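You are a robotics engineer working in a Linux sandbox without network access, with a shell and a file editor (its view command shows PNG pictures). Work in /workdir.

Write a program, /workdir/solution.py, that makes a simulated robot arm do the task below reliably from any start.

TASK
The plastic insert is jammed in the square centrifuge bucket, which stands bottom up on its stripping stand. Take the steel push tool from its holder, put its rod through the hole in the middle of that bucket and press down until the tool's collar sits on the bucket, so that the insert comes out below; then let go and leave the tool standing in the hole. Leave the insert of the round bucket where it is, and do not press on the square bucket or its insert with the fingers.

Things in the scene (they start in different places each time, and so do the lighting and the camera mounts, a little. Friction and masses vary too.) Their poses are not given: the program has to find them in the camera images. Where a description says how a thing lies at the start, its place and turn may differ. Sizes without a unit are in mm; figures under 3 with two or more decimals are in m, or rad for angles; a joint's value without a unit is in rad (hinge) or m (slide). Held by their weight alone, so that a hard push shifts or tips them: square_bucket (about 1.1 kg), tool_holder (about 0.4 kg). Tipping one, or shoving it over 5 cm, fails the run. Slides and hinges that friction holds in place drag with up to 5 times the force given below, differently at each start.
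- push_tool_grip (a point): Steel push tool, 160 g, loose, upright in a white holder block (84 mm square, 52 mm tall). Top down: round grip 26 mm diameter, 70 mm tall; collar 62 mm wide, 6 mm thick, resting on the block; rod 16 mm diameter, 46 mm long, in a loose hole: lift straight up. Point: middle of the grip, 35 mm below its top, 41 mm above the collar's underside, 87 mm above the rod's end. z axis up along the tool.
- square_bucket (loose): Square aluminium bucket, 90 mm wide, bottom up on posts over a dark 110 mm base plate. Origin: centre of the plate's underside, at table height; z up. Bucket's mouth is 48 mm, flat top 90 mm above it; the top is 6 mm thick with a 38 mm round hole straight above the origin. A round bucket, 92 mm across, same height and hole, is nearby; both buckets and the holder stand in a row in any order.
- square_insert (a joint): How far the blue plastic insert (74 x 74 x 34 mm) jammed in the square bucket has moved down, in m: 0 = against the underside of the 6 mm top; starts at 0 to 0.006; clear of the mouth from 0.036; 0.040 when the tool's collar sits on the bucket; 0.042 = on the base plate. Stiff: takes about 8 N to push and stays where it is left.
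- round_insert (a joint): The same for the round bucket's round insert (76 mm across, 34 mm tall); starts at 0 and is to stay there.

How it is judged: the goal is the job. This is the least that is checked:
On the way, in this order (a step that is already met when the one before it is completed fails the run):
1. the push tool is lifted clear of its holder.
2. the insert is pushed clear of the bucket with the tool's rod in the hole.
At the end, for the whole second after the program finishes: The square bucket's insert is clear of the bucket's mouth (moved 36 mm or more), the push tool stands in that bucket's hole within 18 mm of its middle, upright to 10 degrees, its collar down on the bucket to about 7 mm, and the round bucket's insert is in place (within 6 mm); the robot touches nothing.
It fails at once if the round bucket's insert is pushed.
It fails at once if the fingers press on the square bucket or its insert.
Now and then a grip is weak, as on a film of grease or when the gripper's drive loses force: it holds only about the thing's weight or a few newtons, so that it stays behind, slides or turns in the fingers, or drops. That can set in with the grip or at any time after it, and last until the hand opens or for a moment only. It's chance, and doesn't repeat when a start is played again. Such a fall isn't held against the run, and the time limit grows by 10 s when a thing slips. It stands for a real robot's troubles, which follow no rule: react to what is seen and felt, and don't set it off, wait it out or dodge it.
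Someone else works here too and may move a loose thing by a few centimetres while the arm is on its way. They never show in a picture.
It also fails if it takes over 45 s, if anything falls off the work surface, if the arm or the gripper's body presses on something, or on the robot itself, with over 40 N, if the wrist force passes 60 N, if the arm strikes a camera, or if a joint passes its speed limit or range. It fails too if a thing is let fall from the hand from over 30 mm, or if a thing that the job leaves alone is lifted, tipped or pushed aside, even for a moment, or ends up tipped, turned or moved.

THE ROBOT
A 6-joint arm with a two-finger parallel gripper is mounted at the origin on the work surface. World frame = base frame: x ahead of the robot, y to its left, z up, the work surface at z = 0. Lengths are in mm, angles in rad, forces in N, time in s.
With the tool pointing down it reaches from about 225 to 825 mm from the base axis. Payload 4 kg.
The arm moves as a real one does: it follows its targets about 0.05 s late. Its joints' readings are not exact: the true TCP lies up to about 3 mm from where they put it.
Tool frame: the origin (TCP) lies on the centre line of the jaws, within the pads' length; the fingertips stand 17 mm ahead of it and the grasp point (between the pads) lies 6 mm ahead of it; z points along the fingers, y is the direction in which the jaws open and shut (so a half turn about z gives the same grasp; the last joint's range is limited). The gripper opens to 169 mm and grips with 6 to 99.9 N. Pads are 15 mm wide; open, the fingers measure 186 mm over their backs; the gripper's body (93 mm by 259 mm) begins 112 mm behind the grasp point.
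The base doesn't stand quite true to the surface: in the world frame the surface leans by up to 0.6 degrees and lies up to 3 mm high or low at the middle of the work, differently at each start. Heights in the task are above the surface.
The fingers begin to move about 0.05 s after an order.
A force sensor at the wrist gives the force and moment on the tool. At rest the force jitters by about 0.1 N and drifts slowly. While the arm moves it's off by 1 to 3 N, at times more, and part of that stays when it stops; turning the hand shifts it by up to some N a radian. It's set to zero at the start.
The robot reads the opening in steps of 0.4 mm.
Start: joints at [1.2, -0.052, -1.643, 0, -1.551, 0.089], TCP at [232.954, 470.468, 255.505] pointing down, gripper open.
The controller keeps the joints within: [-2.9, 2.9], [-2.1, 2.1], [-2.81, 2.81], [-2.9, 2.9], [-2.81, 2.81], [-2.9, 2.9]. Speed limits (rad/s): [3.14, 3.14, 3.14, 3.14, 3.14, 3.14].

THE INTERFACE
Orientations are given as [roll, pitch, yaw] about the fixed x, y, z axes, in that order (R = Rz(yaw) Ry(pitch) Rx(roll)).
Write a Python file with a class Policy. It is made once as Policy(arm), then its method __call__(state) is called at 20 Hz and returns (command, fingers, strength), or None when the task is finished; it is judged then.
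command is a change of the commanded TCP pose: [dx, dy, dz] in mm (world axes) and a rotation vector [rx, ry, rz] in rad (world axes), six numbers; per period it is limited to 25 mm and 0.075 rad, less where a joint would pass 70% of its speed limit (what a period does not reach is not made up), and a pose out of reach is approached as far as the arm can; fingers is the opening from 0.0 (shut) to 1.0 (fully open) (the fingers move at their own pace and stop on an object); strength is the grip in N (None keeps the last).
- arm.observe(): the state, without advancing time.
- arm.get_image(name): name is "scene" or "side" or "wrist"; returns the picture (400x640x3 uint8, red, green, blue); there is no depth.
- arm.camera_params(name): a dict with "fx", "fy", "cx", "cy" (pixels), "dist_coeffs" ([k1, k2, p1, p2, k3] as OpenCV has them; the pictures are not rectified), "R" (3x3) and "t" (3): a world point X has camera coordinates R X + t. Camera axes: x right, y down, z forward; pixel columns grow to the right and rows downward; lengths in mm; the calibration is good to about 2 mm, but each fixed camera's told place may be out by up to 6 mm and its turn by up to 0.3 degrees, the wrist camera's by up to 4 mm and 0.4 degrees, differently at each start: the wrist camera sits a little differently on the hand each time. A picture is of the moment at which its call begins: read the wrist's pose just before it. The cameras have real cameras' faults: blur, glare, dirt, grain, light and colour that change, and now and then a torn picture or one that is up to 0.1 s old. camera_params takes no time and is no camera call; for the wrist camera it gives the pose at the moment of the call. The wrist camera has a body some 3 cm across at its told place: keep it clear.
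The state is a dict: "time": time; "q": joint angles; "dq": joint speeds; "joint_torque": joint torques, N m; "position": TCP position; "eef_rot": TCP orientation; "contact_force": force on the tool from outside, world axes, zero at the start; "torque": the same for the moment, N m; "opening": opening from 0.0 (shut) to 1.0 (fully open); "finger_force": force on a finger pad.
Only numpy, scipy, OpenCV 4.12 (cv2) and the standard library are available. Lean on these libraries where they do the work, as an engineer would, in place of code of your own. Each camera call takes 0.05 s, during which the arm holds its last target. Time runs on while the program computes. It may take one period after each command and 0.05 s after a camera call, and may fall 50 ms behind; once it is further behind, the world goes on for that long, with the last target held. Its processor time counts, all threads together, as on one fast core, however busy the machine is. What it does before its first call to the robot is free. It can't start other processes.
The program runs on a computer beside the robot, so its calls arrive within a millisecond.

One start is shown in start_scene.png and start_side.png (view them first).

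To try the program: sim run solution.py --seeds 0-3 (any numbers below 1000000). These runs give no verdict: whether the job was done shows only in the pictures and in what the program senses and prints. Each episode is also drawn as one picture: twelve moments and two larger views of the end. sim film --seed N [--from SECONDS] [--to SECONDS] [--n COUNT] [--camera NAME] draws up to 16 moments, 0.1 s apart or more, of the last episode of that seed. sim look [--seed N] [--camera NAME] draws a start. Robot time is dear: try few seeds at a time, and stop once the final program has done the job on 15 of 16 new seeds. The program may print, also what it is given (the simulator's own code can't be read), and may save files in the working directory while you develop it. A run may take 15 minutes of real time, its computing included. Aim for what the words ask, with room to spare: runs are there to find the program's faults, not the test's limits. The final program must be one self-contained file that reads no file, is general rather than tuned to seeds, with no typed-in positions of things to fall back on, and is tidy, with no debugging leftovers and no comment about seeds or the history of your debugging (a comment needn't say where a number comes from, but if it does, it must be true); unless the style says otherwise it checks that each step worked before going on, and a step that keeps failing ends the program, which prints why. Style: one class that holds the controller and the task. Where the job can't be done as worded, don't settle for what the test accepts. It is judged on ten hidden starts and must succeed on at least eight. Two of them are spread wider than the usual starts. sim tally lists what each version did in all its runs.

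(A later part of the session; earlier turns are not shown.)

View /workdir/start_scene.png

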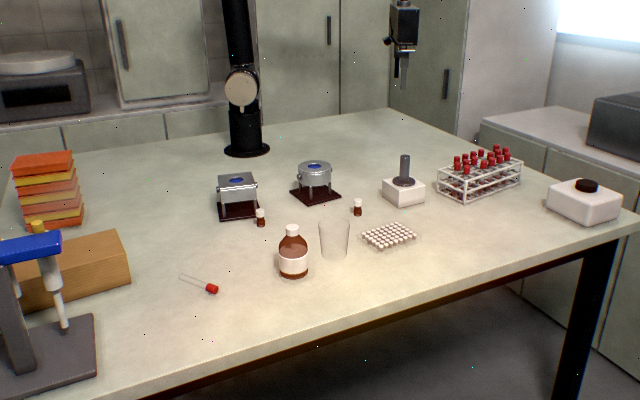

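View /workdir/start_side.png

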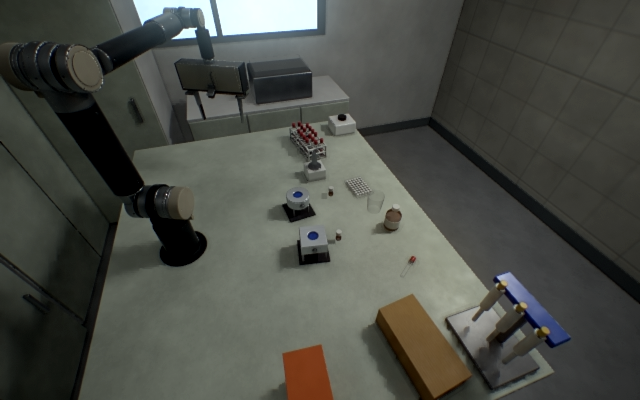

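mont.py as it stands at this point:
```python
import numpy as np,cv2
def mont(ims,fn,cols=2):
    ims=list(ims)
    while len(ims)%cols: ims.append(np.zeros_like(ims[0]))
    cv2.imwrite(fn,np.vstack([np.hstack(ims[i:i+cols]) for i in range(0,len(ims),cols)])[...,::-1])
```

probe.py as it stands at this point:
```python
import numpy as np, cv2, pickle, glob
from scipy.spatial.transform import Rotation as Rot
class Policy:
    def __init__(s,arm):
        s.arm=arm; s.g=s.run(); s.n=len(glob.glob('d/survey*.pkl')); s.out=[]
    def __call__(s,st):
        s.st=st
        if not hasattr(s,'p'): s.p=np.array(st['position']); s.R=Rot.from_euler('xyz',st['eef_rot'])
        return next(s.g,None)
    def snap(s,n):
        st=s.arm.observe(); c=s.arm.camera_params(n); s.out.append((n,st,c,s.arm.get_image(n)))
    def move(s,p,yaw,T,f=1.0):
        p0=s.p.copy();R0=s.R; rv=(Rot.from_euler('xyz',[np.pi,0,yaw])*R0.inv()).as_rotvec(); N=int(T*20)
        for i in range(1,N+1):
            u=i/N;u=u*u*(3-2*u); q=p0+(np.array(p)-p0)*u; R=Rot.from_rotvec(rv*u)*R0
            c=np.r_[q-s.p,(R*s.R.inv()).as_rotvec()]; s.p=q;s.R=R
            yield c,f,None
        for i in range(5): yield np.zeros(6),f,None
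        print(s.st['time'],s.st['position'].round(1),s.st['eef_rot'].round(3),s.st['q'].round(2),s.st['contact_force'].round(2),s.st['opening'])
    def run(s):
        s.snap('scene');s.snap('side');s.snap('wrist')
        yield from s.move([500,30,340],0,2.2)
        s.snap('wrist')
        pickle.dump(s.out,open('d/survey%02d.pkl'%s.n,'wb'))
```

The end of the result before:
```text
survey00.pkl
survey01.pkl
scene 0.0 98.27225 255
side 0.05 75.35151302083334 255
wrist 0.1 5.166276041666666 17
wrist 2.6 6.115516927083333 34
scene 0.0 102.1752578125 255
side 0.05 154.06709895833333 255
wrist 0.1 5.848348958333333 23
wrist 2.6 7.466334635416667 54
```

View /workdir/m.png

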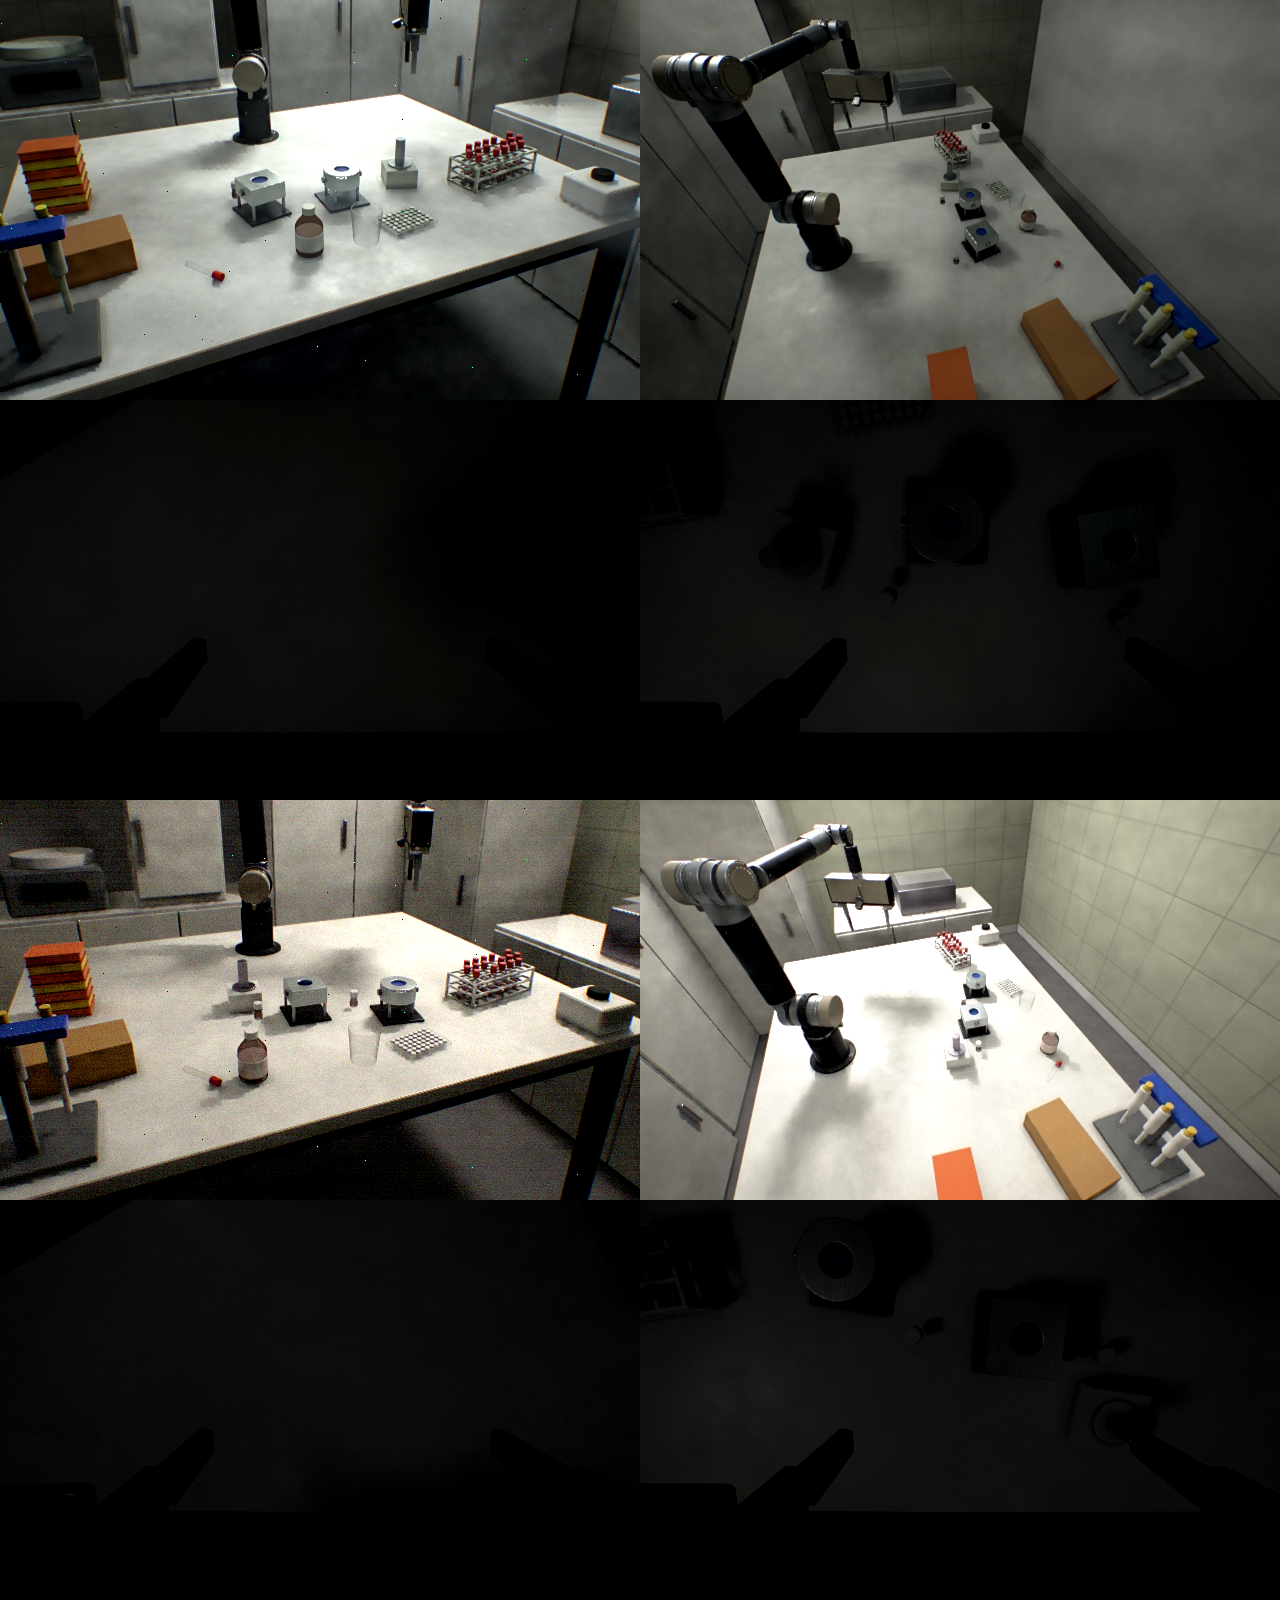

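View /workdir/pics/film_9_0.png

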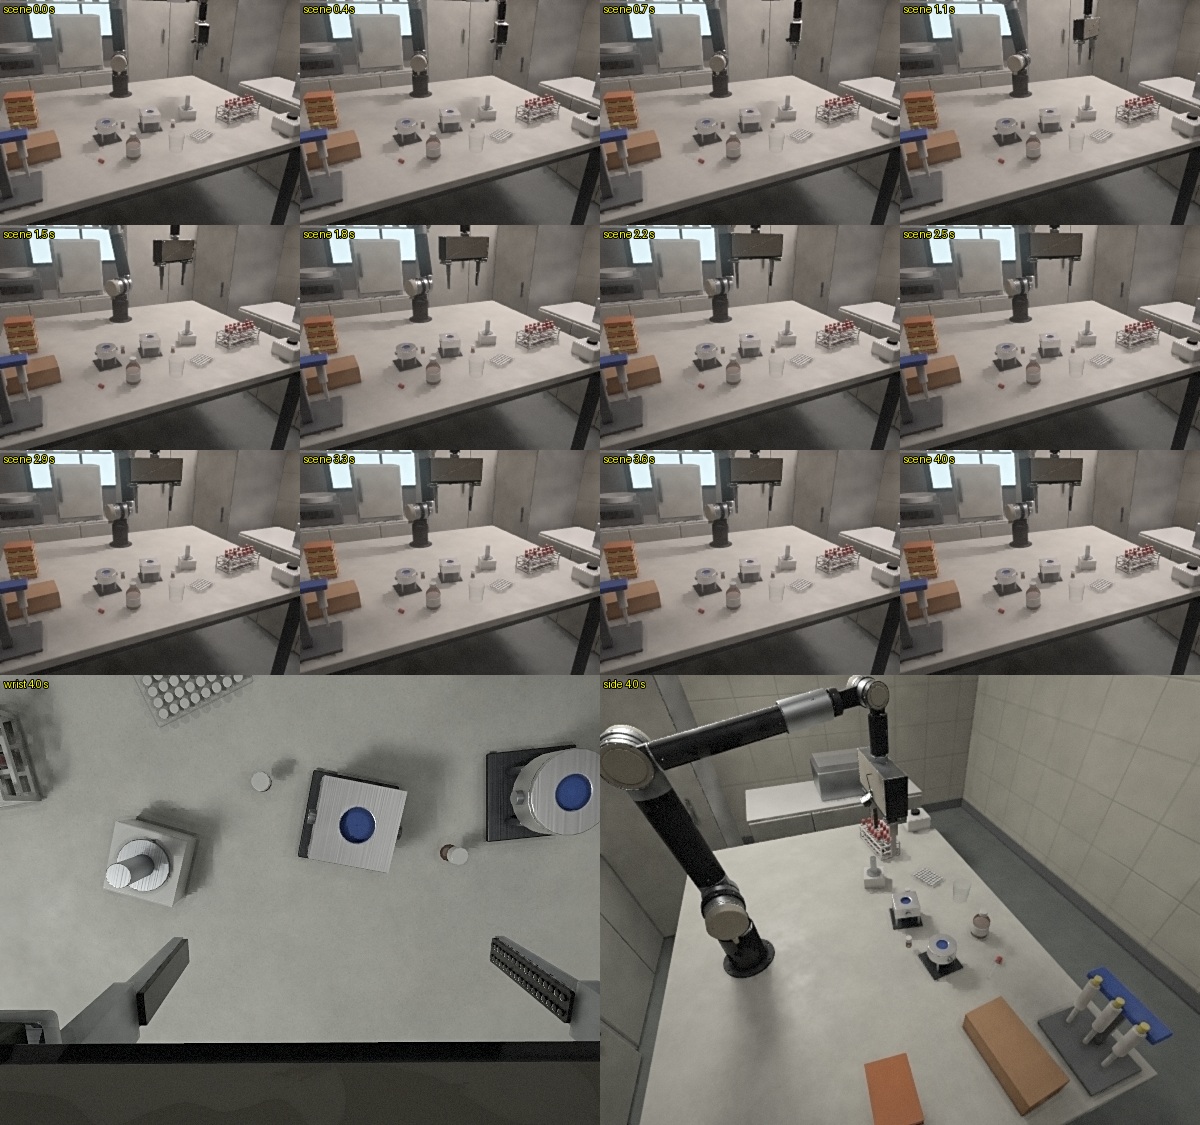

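```bash
cd /workdir; rm d/*; python3 - <<'E'
s=open('probe.py').read()
s=s.replace("s.n=len(glob.glob('d/survey*.pkl'))","s.n=int(abs(arm.camera_params('scene')['t'][0])*1000)%100000")
s=s.replace("""        s.snap('wrist')
        pickle""","""        s.snap('wrist')
        for k in range(6):
            s.snap('wrist'); yield np.zeros(6),1,None
        print(s.n,[round(x[3].mean(),1) for x in s.out])
        pickle""").replace('[500,30,340]','[500,0,380]')
open('probe.py','w').write(s)
E
sim run probe.py --seeds 0-7 | grep -v -e peaks -e drawn -e printed
python3 -c "
import pickle,glob;from mont import *
mont([pickle.load(open(f,'rb'))[-1][3] for f in sorted(glob.glob('d/survey*.pkl'))],'m.png')"; ls d
```

View /workdir/m.png

```text
seed 0: ran (4.55 s)
    2.6 [ 5.009e+02 -2.000e-01  3.826e+02] [ 3.138e+00 -3.000e-03 -1.000e-03] [ 0.1  -0.08 -1.44 -0.   -1.78  0.1 ] [ 0.34 -0.43 -0.4 ] 1.0000709723207948
    7445 [np.float64(133.8), np.float64(118.7), np.float64(119.7), np.float64(118.4), np.float64(118.7), np.float64(121.3), np.float64(117.6), np.float64(119.5), np.float64(117.6), np.float64(117.6)]
seed 1: ran (4.55 s)
    2.6 [500.7  -0.6 381.3] [ 3.138e+00  1.000e-03 -5.000e-03] [ 0.09 -0.08 -1.44 -0.   -1.79  0.1 ] [-0.6   0.37 -0.36] 1.0000709723207948
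    14502 [np.float64(98.3), np.float64(75.4), np.float64(5.2), np.float64(5.9), np.float64(6.3), np.float64(5.9), np.float64(5.7), np.float64(5.6), np.float64(5.9), np.float64(5.9)]
seed 2: ran (4.55 s)
    2.6 [500.9   0.  381.3] [ 3.138e+00 -1.000e-03 -0.000e+00] [ 0.1  -0.08 -1.44 -0.   -1.78  0.1 ] [-0.   -0.35 -0.06] 1.0000709723207948
    32460 [np.float64(119.3), np.float64(95.3), np.float64(91.6), np.float64(89.9), np.float64(90.0), np.float64(90.0), np.float64(91.0), np.float64(89.7), np.float64(90.4), np.float64(90.0)]
seed 3: ran (4.55 s)
    2.6 [501.   -0.8 381.3] [ 3.138e+00 -1.000e-03 -2.000e-03] [ 0.09 -0.08 -1.44 -0.   -1.78  0.1 ] [-0.02 -0.39 -0.76] 1.0000709723207948
    2326 [np.float64(130.4), np.float64(55.1), np.float64(42.8), np.float64(46.8), np.float64(46.9), np.float64(46.9), np.float64(46.9), np.float64(46.9), np.float64(46.9), np.float64(47.8)]
seed 4: ran (4.55 s)
    2.6 [500.7  -0.7 382.6] [ 3.138e+00 -2.000e-03 -4.000e-03] [ 0.09 -0.08 -1.44 -0.   -1.79  0.1 ] [-0.26  0.79 -0.08] 1.0000709723207948
    89075 [np.float64(110.6), np.float64(30.0), np.float64(92.8), np.float64(98.4), np.float64(99.9), np.float64(98.4), np.float64(98.4), np.float64(98.4), np.float64(98.3), np.float64(98.1)]
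seed 5: ran (4.55 s)
    2.6 [501.5  -0.  381.3] [ 3.138e+00 -1.000e-03 -1.000e-03] [ 0.1  -0.08 -1.44 -0.   -1.78  0.1 ] [ 0.5  -0.55  0.27] 1.0000709723207948
    3834 [np.float64(102.2), np.float64(154.1), np.float64(5.8), np.float64(7.5), np.float64(7.2), np.float64(7.0), np.float64(6.5), np.float64(7.0), np.float64(7.0), np.float64(7.3)]
seed 6: ran (4.55 s)
    2.6 [500.8  -0.6 381.3] [ 3.138e+00  1.000e-03 -4.000e-03] [ 0.09 -0.08 -1.44 -0.   -1.79  0.1 ] [ 0.2  -0.35  0.12] 1.0000709723207948
    95354 [np.float64(123.3), np.float64(111.4), np.float64(90.2), np.float64(100.9), np.float64(101.9), np.float64(99.0), np.float64(101.0), np.float64(99.8), np.float64(101.0), np.float64(101.9)]
seed 7: ran (4.55 s)
    2.6 [5.010e+02 1.000e-01 3.813e+02] [ 3.138e+00 -1.000e-03 -0.000e+00] [ 0.1  -0.08 -1.44 -0.   -1.78  0.1 ] [-0.32 -0.16  0.  ] 1.0000709723207948
    21078 [np.float64(75.1), np.float64(116.0), np.float64(50.6), np.float64(57.6), np.float64(57.6), np.float64(58.3), np.float64(58.0), np.float64(56.5), np.float64(58.1), np.float64(58.4)]
8 run
survey14502.pkl
survey21078.pkl
survey2326.pkl
survey32460.pkl
survey3834.pkl
survey7445.pkl
survey89075.pkl
survey95354.pkl
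```

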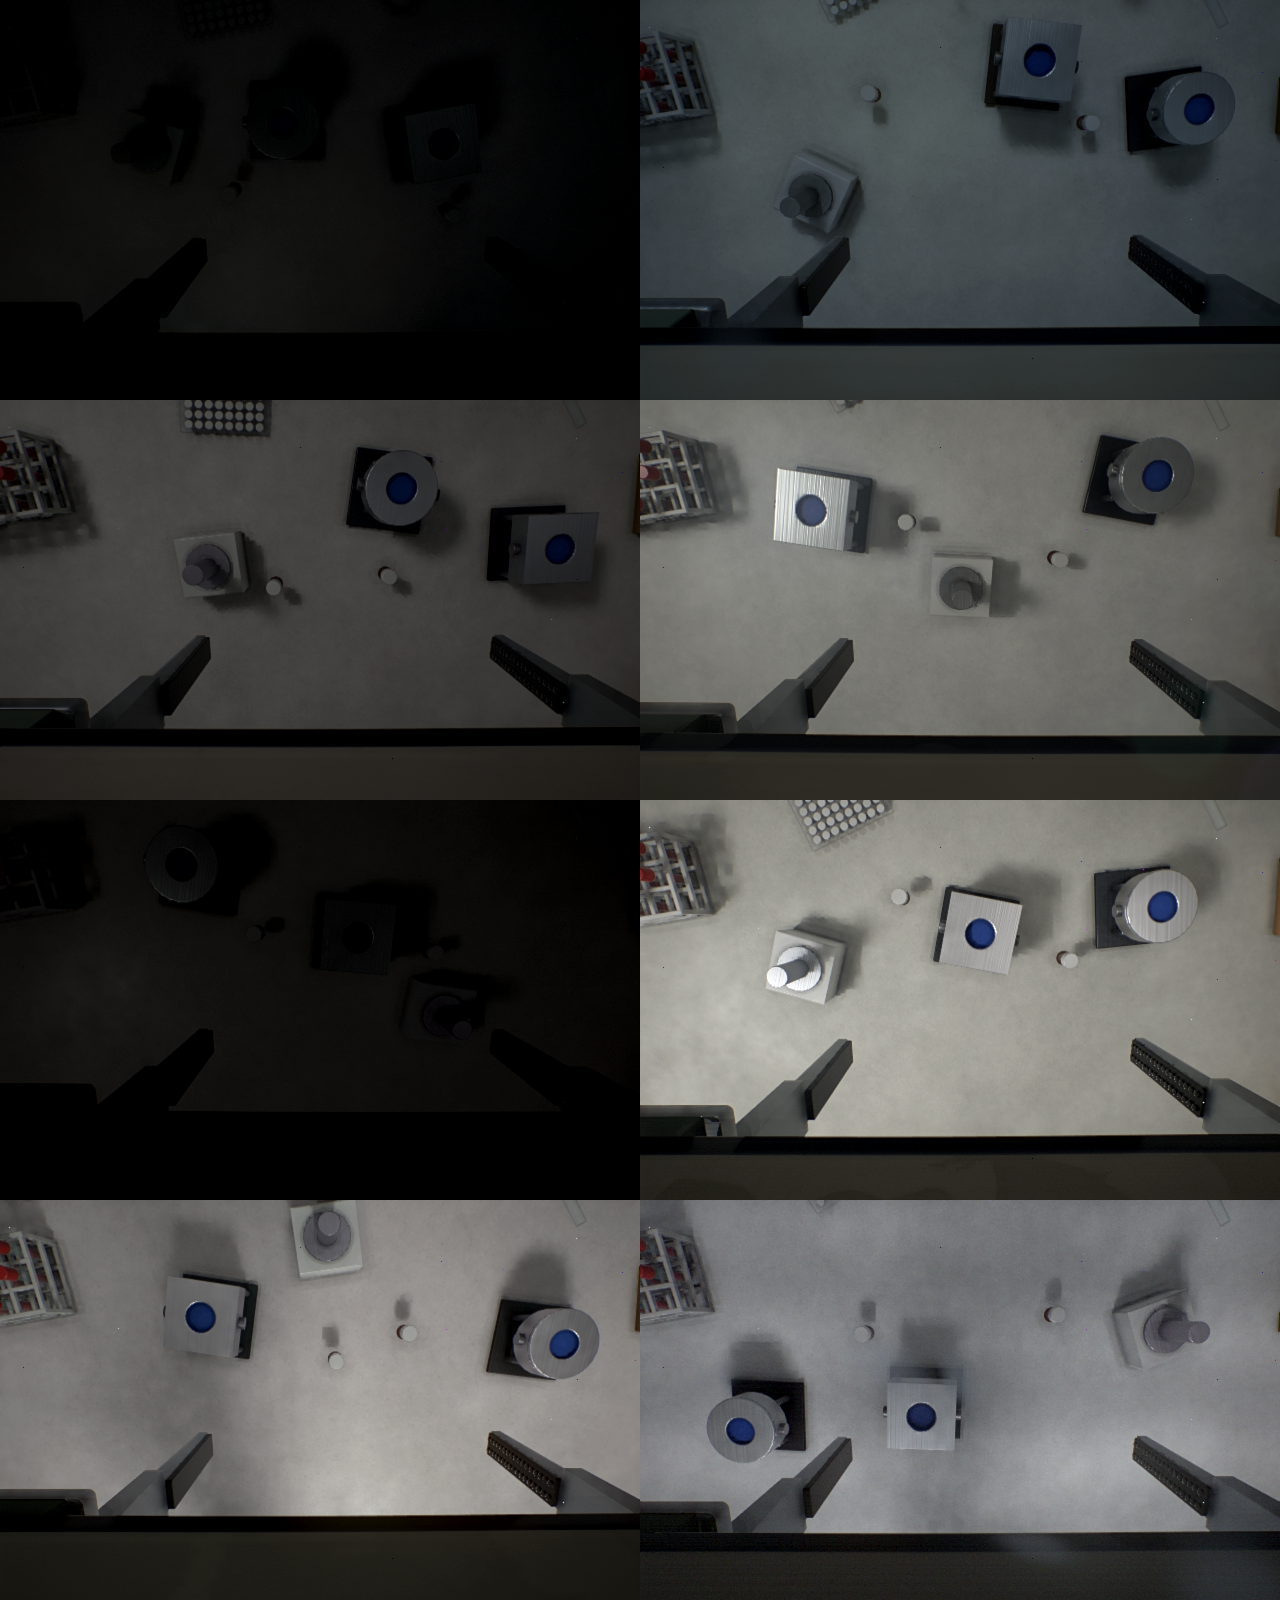

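```bash
cd /workdir; python3 -c "
import pickle,glob;from mont import *
o=[]
for n in (14502,3834):
    L=pickle.load(open('d/survey%d.pkl'%n,'rb'))
    a=L[-1][3].astype(float); b=np.mean([x[3] for x in L[3:]],0)
    for x in (a,b): o.append(np.clip(255*(x/25)**.7,0,255).astype('uint8'))
mont(o,'m.png')
o=[]
for f in sorted(glob.glob('d/survey*.pkl')):
    L=pickle.load(open(f,'rb'))
    o+= [cv2.resize(L[0][3][120:280,170:470],None,fx=2.5,fy=2.5,interpolation=cv2.INTER_CUBIC),cv2.resize(L[1][3][140:300,220:420],None,fx=2.5,fy=2.5,interpolation=cv2.INTER_CUBIC)]
o=[np.hstack(o[i:i+2]) for i in range(0,16,2)]
mont(o[:4],'m2.png',1);mont(o[4:],'m3.png',1)
"
```

View /workdir/m.png

View /workdir/m2.png

View /workdir/m3.png

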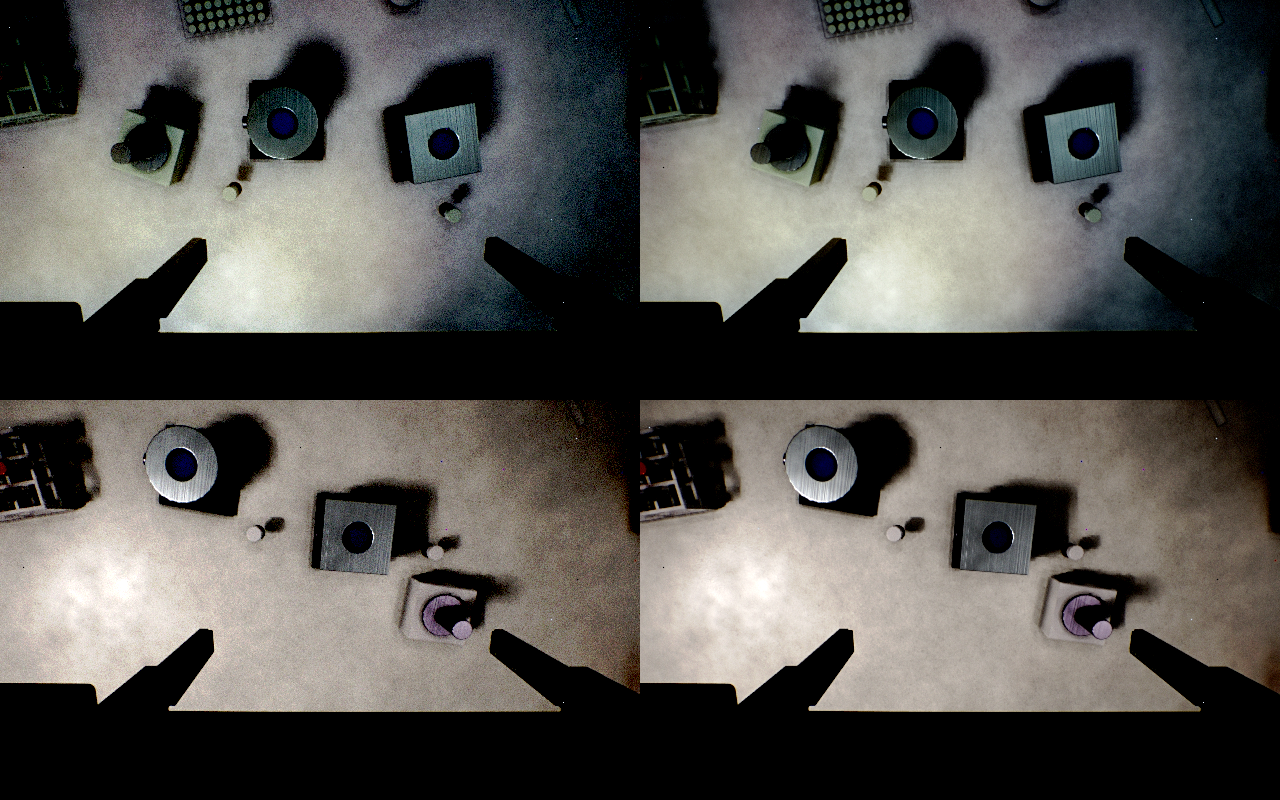

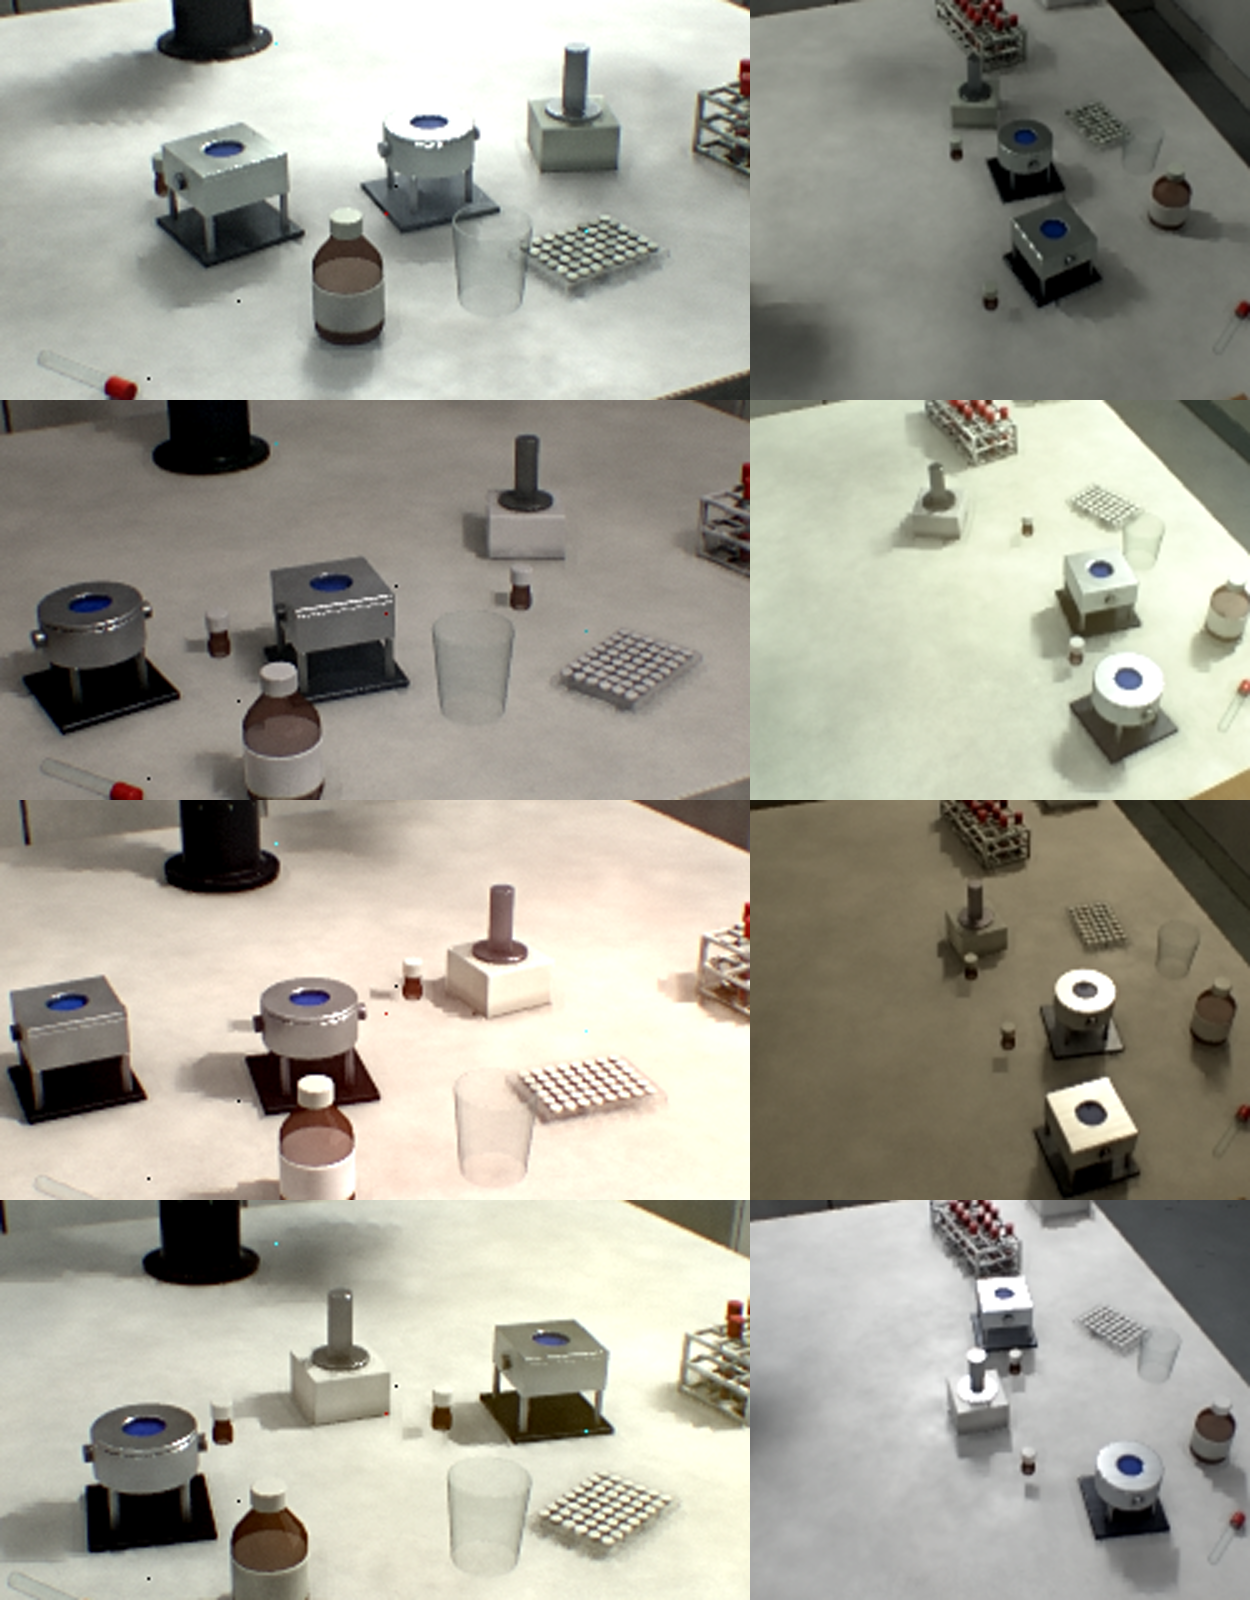

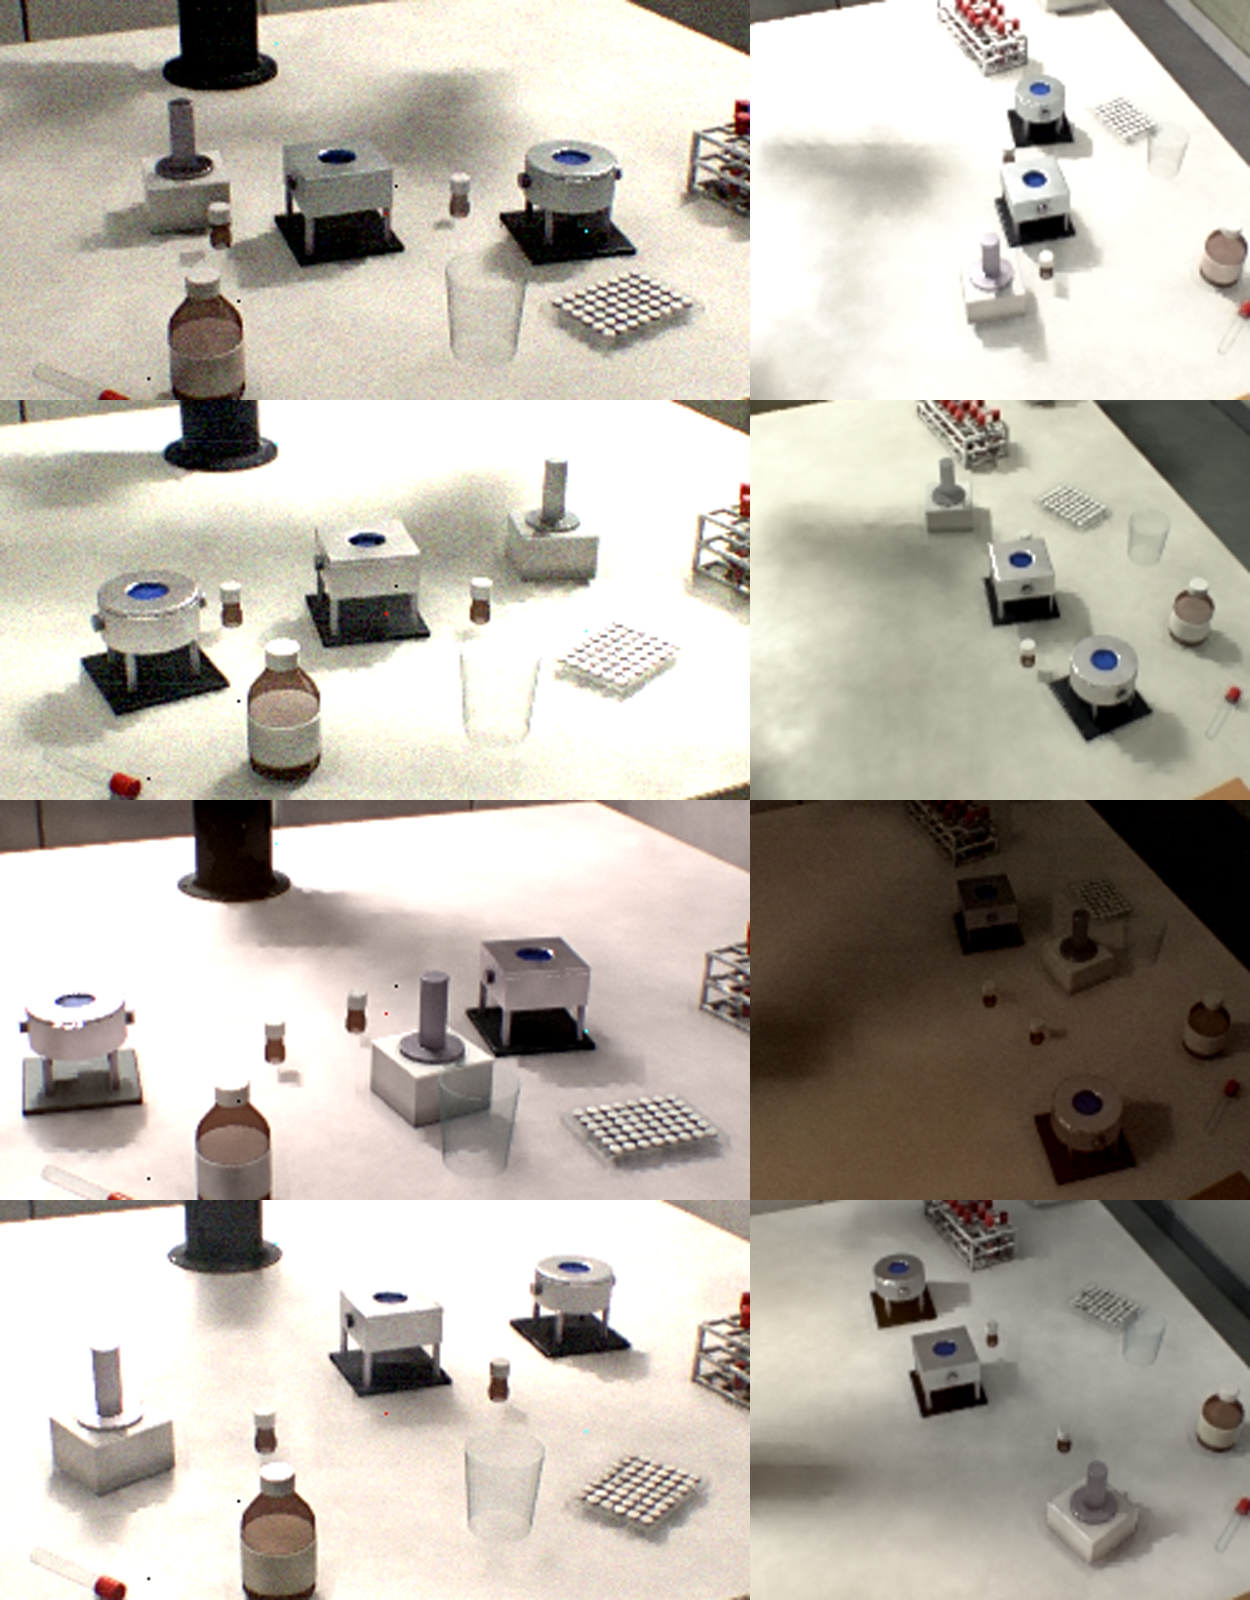

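```bash
cd /workdir; cat > vis.py <<'E'
import numpy as np, cv2
from types import SimpleNamespace
from scipy.spatial.transform import Rotation as Rot
from scipy.ndimage import maximum_filter
cv2.setNumThreads(1)
TOOL=(("round",13,6,76),("round",31,0,6),("round",8,-46,0))
HOLDER=(("square",42,-52,0),)
HOLE=(("ring",19,0,0),)
PLATE=(("square",55,-90,-82),)
SQUARE=HOLE+(("square",45,-42,0),)+PLATE
ROUND=HOLE+(("round",46,-42,0),)+PLATE
class V:
    @staticmethod
    def make_view(name,cam,image):
        K=np.array([[cam['fx'],0,cam['cx']],[0,cam['fy'],cam['cy']],[0,0,1.]])
        img=image.astype(np.float32)
        if np.any(cam['dist_coeffs']):
            img=cv2.undistort(img,K,np.asarray(cam['dist_coeffs'],float))
        img=cv2.GaussianBlur(img,(0,0),0.9)
        img=cv2.log(img+0.3*float(np.median(img[::8,::8]))+1.5)
        gx,gy=cv2.Sobel(img,-1,1,0),cv2.Sobel(img,-1,0,1)
        one=np.ones((1,3),np.float32)
        xx,yy,xy=(cv2.transform(a*b,one) for a,b in ((gx,gx),(gy,gy),(gx,gy)))
        e=xx+yy
        norm=0.5*e+0.5*cv2.GaussianBlur(e,(0,0),2.0)+6*float(np.median(e[:320:4,::4]))+0.01
        field=cv2.merge([(xx-yy)/norm,2*xy/norm])
        R,t=np.array(cam['R']),np.array(cam['t'])
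        return SimpleNamespace(name=name,KR=K@R,eye=-R.T@t,f=K[0,0],field=field,soft=cv2.GaussianBlur(field,(0,0),1.3),image=image,K=K,dist=cam['dist_coeffs'])
    @staticmethod
    def outline(solids,eye,gap=5.0):
        P,T=[],[]
        def line(a,b):
            a,b=np.array(a,float),np.array(b,float)
            n=max(1,int(np.linalg.norm(b-a)/gap))
            P.append(a+np.outer((np.arange(n)+.5)/n,b-a));T.append(np.tile((b-a)/np.linalg.norm(b-a),(n,1)))
        for kind,r,z0,z1 in solids:
            if kind=='square':
                c=[(r,r),(-r,r),(-r,-r),(r,-r)]
                for a,b in zip(c,c[1:]+c[:1]):
                    line((*a,z0),(*b,z0));line((*a,z1),(*b,z1));line((*a,z0),(*a,z1))
                continue
            a=np.linspace(0,2*np.pi,int(2*np.pi*max(r,24)/gap),endpoint=False)
            for z in {z0,z1}:
                P.append(np.c_[r*np.cos(a),r*np.sin(a),np.full(len(a),z)]);T.append(np.c_[-np.sin(a),np.cos(a),0*a])
            d=np.hypot(eye[0],eye[1])
            if kind=='round' and d>r:
                for s in (-1,1):
                    b=np.arctan2(eye[1],eye[0])+s*np.arccos(r/d)
                    line((r*np.cos(b),r*np.sin(b),z0),(r*np.cos(b),r*np.sin(b),z1))
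        P,T=np.vstack(P),np.vstack(T)
        ray=eye-P;ray/=np.linalg.norm(ray,axis=1,keepdims=True)
        X=P[:,None]+ray[:,None]*np.r_[2,4,np.arange(7,130,5)][:,None]
        seen=np.ones(len(P),bool)
        rr=np.hypot(X[...,0],X[...,1]);sq=np.maximum(abs(X[...,0]),abs(X[...,1]))
        for kind,r,z0,z1 in solids:
            seen&=~(((sq if kind=='square' else rr)<r-.2)&(X[...,2]>z0)&(X[...,2]<z1)).any(1)
        return P[seen],T[seen]
    @classmethod
    def match(cls,view,solids,pos,R,shifts,soft=False):
        P,T=cls.outline(solids,R.T@(view.eye-pos))
        h=(P@R.T+pos-view.eye)@view.KR.T; d=T@R.T@view.KR.T
        t=d[:,:2]*h[:,2:]-h[:,:2]*d[:,2:]
        ang=2*np.arctan2(t[:,0],-t[:,1])
        w=np.sqrt(np.linalg.norm(t,axis=1));w/=w.sum()
        want=(np.c_[np.cos(ang),np.sin(ang)]*w[:,None]).astype(np.float32)
        h=h.astype(np.float32);s=(shifts@view.KR.T).astype(np.float32)
        z=np.maximum(h[:,2]+s[:,2:],1)
        got=cv2.remap(view.soft if soft else view.field,(h[:,0]+s[:,:1])/z,(h[:,1]+s[:,1:2])/z,cv2.INTER_LINEAR)
        return got.reshape(len(s),-1)@want.ravel()
    @staticmethod
    def grid(reach,step,heights=(0,)):
        a=np.arange(-reach,reach+step/2,step)
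        return np.stack(np.meshgrid(a,a,heights,indexing='ij'),-1).reshape(-1,3).astype(float)
def yawR(a): return Rot.from_euler('z',a).as_matrix()
def draw(img,view,solids,pos,R,col=(255,0,0),sc=1):
    P,T=V.outline(solids,R.T@(view.eye-pos))
    h=(P@R.T+pos-view.eye)@view.KR.T
    for u in h[:,:2]/h[:,2:]: cv2.circle(img,(int(round((u[0]+.5)*sc-.5)),int(round((u[1]+.5)*sc-.5))),0 if sc<2 else 1,col,-1)
def show(view,sc=1):
    im=cv2.undistort(view.image,view.K,np.array(view.dist,float)).astype(float)
    im=np.clip(255*(im/np.percentile(im,99))**.7,0,255).astype('uint8')
    return cv2.resize(im,None,fx=sc,fy=sc,interpolation=cv2.INTER_CUBIC)
E
cat > t1.py <<'E'
from vis import *;from mont import *;import pickle,glob,time
np.set_printoptions(precision=2,suppress=True,linewidth=200)
def cands(views,solids,z,n):
    g=V.grid(48,4);xs=np.arange(300,701,100);ys=np.arange(-400,401,100);tot=0
    for v in views:
        m=np.block([[V.match(v,solids,np.array([x,y,z]),np.eye(3),g,True).reshape(25,25) for y in ys] for x in xs])
        tot=tot+(m*2 if v.name=='wrist' else maximum_filter(m,5))
    tot=tot/4
    ij=np.argwhere(tot==maximum_filter(tot,15));ij=ij[np.argsort(-tot[tuple(ij.T)])[:n]]
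    return [(np.array([252+4*i,-448+4*j,z]),tot[i,j]) for i,j in ij]
def full(views,solids,p):
    g=V.grid(12,2);yaws=np.radians(np.arange(0,90,7.5))
    S=np.array([[V.match(v,solids,p,yawR(a),g,v.name=='wrist') for v in views] for a in yaws])
    k=S.max(2).sum(1).argmax()
    return S[k].max(1),yaws[k],p+g[S[k].argmax(1)]
out=[]
for f in sorted(glob.glob('d/survey*.pkl')):
    L=pickle.load(open(f,'rb'));t0=time.process_time()
    views=[V.make_view(x[0],x[2],x[3]) for x in (L[-1],L[0],L[1])];t1=time.process_time()
    ch=cands(views,HOLE,90,4);ct=cands(views,TOOL[:2],52,3);t2=time.process_time()
    print(f,t1-t0,t2-t1);im=show(views[0])
    for p,s in ch:
        a,b=full(views,SQUARE,p),full(views,ROUND,p);print(' hole',p,round(s,2),'sq',a[0],'rd',b[0],(a[2]-p)[:,:2].ravel())
        if s>.8*ch[1][1]:
            m,r=(SQUARE,a) if a[0].sum()>b[0].sum() else (ROUND,b)
            draw(im,views[0],m,r[2][0],yawR(r[1]))
    for i,(p,s) in enumerate(ct):
        a=full(views,TOOL+HOLDER,p);print(' tool',p,round(s,2),a[0],(a[2]-p)[:,:2].ravel())
        if i==0: draw(im,views[0],TOOL+HOLDER,a[2][0],yawR(a[1]),(0,255,0))
    print(time.process_time()-t2);out.append(im)
mont(out,'m.png')
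E
OMP_NUM_THREADS=1 python3 t1.py
```

View /workdir/m.png

```text
d/survey14502.pkl 0.052801708999999974 0.34154671999999997
 hole [ 540 -144   90] 0.69 sq [0.5  0.72 0.88] rd [0.41 0.61 0.8 ] [  0.   0.  12. -10.   0. -12.]
 hole [568  60  90] 0.62 sq [0.45 0.5  0.71] rd [0.53 0.64 0.98] [ -2.   0.  12. -10.   0. -10.]
 hole [596 384  90] 0.25 sq [0.08 0.08 0.19] rd [0.08 0.17 0.15] [  2.   4. -12.   6.  12.  12.]
 hole [ 392 -232   90] 0.24 sq [0.08 0.1  0.02] rd [0.03 0.17 0.  ] [ 2.  0. 12. 10. 12. 12.]
 tool [536 248  52] 0.34 [0.36 0.55 0.56] [ -2.   2.  12.  -6.   0. -10.]
 tool [568  56  52] 0.19 [0.29 0.21 0.15] [ 2.  0.  2.  0. 12. 12.]
 tool [ 548 -136   52] 0.15 [0.22 0.13 0.38] [-8.  4. 12. 12.  8. 12.]
0.66193331
d/survey21078.pkl 0.035127099000000106 0.21739596100000003
 hole [ 588 -288   90] 0.82 sq [0.61 0.66 0.77] rd [0.83 0.9  1.03] [ -2.   0. -10.   0.  -6.  -2.]
 hole [644 -84  90] 0.79 sq [0.74 0.69 0.88] rd [0.6  0.49 0.73] [ 0.  2. -8.  4. -2.  2.]
 hole [596 384  90] 0.29 sq [0.19 0.04 0.12] rd [0.17 0.2  0.12] [ -6.  12. -12.  -6.  12. -12.]
 hole [652 356  90] 0.27 sq [0.04 0.15 0.06] rd [0.03 0.16 0.06] [-10.   4.   8. -10. -12. -12.]
 tool [468 224  52] 0.57 [0.58 0.68 0.56] [ 0.  0. -4.  8.  0.  0.]
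 tool [388 236  52] 0.19 [0.2  0.13 0.14] [ 4. -4. 12.  2.  8.  0.]
 tool [ 584 -268   52] 0.19 [0.25 0.13 0.22] [ 2. -2.  0.  6.  0.  4.]
0.5401393849999998
d/survey2326.pkl 0.028087383000000354 0.22099744799999987
 hole [ 536 -296   90] 0.8 sq [0.76 0.82 0.96] rd [0.62 0.71 0.79] [ 0. -2. 12. -8. -2. -8.]
 hole [612 -88  90] 0.77 sq [0.64 0.54 0.66] rd [0.86 0.75 0.9 ] [-2.  0. 12. -8. -2. -6.]
 hole [ 476 -340   90] 0.28 sq [0.15 0.12 0.11] rd [0.08 0.11 0.1 ] [ 2. -6.  6.  6. -4. 12.]
 hole [596 384  90] 0.26 sq [0.18 0.12 0.44] rd [0.17 0.16 0.46] [-6. 12.  8.  4. -4.  8.]
 tool [508 164  52] 0.43 [0.65 0.57 0.35] [  2.   2.  12.  -6.   4. -10.]
 tool [604 -80  52] 0.21 [0.34 0.05 0.23] [ -2.   6. -12.   8.   8.  12.]
 tool [ 568 -280   52] 0.19 [0.17 0.16 0.3 ] [  0.  -2. -12. -12. -12.  -6.]
0.73295011
d/survey32460.pkl 0.02601370100000011 0.3040389619999999
 hole [ 628 -232   90] 0.73 sq [0.6  0.58 0.72] rd [0.79 0.77 0.95] [-2.  2.  2.  2.  6.  4.]
 hole [584 204  90] 0.67 sq [0.79 0.78 0.68] rd [0.61 0.68 0.59] [ 0. -2. -4.  4. 10.  4.]
 hole [596 380  90] 0.32 sq [0.3  0.13 0.15] rd [0.22 0.25 0.13] [12.  4. 12.  2. -4.  2.]
 hole [608 136  90] 0.25 sq [0.09 0.12 0.13] rd [0.07 0.01 0.18] [-12.   0.   2.  12. -12.  -4.]
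 tool [480  12  52] 0.53 [0.64 0.64 0.63] [-2.  0. -2.  2.  6.  4.]
 tool [564 108  52] 0.18 [0.24 0.16 0.25] [12.  0.  4. 12. 12. 12.]
 tool [376 180  52] 0.17 [0.19 0.03 0.03] [ -2.   2.  12.  12.  12. -12.]
0.5426779710000003
d/survey3834.pkl 0.038952087999999385 0.31215822400000004
 hole [640 184  90] 0.77 sq [0.37 0.58 0.69] rd [0.51 0.76 0.89] [ 0.  0. -4. -2. -2.  4.]
 hole [552 -32  90] 0.64 sq [0.64 0.66 0.87] rd [0.5  0.59 0.79] [-2. -2.  0. -6. -6. -2.]
 hole [ 524 -180   90] 0.27 sq [0.11 0.15 0.08] rd [0.14 0.17 0.05] [  0. -12.  -2. -12.   0.  12.]
 hole [ 404 -240   90] 0.26 sq [0.08 0.04 0.12] rd [0.09 0.05 0.15] [  8.  12.   2. -12.  12.  -2.]
 tool [ 440 -164   52] 0.48 [0.51 0.53 0.34] [-2.  0.  0. -6. -8. -4.]
 tool [ 564 -164   52] 0.17 [0.11 0.11 0.18] [ 0.  0. 12. -8.  0. -8.]
 tool [640 176  52] 0.16 [0.21 0.15 0.22] [ -8.   2.   4.  12. -12.   6.]
0.754940704
d/survey7445.pkl 0.02687231999999984 0.2543945499999998
 hole [556 -12  90] 0.75 sq [0.7  0.68 0.89] rd [0.55 0.58 0.77] [  0.   0. -12.   4.  -2.  -4.]
 hole [ 588 -240   90] 0.7 sq [0.57 0.55 0.73] rd [0.78 0.72 0.95] [ 2.  0. -8. -2. -2. -8.]
 hole [596 388  90] 0.26 sq [0.06 0.09 0.27] rd [0.09 0.09 0.28] [ 2.  2.  2. -2. -4. 12.]
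 hole [556 -76  90] 0.26 sq [0.09 0.07 0.33] rd [0.06 0.09 0.29] [-10.   2. -12.   2. -10.  12.]
 tool [508 236  52] 0.52 [0.7  0.48 0.6 ] [-2.  0. -8.  4.  0. -8.]
 tool [ 592 -220   52] 0.19 [0.28 0.16 0.23] [ 0. -2.  0.  0.  0.  0.]
 tool [560  -8  52] 0.17 [0.33 0.26 0.26] [ 2. -2. -8.  4.  0. 12.]
0.577752534
d/survey89075.pkl 0.03581034800000005 0.3252457040000003
 hole [576 164  90] 0.73 sq [0.74 0.71 0.98] rd [0.58 0.64 0.84] [  0.   0. -12.   6.  -2.  -4.]
 hole [ 540 -304   90] 0.69 sq [0.63 0.36 0.72] rd [0.83 0.36 0.94] [ 0.  2. -6. -2. -4. -2.]
 hole [596 384  90] 0.31 sq [0.07 0.09 0.23] rd [0.11 0.13 0.15] [  0.  -2.  10.  -6.  12. -12.]
 hole [604 348  90] 0.21 sq [0.06 0.07 0.28] rd [0.03 0.05 0.22] [ 12.  12.  12. -10.  -4.   8.]
 tool [676   4  52] 0.6 [0.69 0.83 0.64] [  0.   0. -12.   2.  -2.  -8.]
 tool [592 128  52] 0.17 [0.16 0.13 0.25] [-4.  2. -6. 12.  0.  6.]
 tool [368 192  52] 0.17 [0.17 0.12 0.01] [ -2.   2.  12.  12. -12.  10.]
0.8046475959999997
d/survey95354.pkl 0.03673816000000052 0.3222394049999995
 hole [444  64  90] 0.77 sq [0.58 0.69 0.96] rd [0.46 0.64 0.84] [ 0.  0. -6. -2.  6. 10.]
 hole [424 312  90] 0.74 sq [0.54 0.57 0.71] rd [0.76 0.73 0.91] [ 0. -2. -6. -4. 10.  6.]
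 hole [600 384  90] 0.3 sq [0.1  0.02 0.25] rd [0.11 0.07 0.17] [ 12.  12.   6.  -2.  10. -12.]
 hole [648 352  90] 0.24 sq [0.05 0.12 0.16] rd [0.05 0.09 0.13] [ -8.   8. -12.   4. -12. -12.]
 tool [ 556 -268   52] 0.53 [0.53 0.58 0.66] [ 2.  0. -4. -4.  2.  8.]
 tool [376 184  52] 0.17 [0.19 0.1  0.11] [ -2.   0.  12.  12.  -2. -10.]
 tool [400 216  52] 0.15 [0.11 0.12 0.21] [-6.  8. 12. 10.  0. 10.]
0.8109493060000004
```

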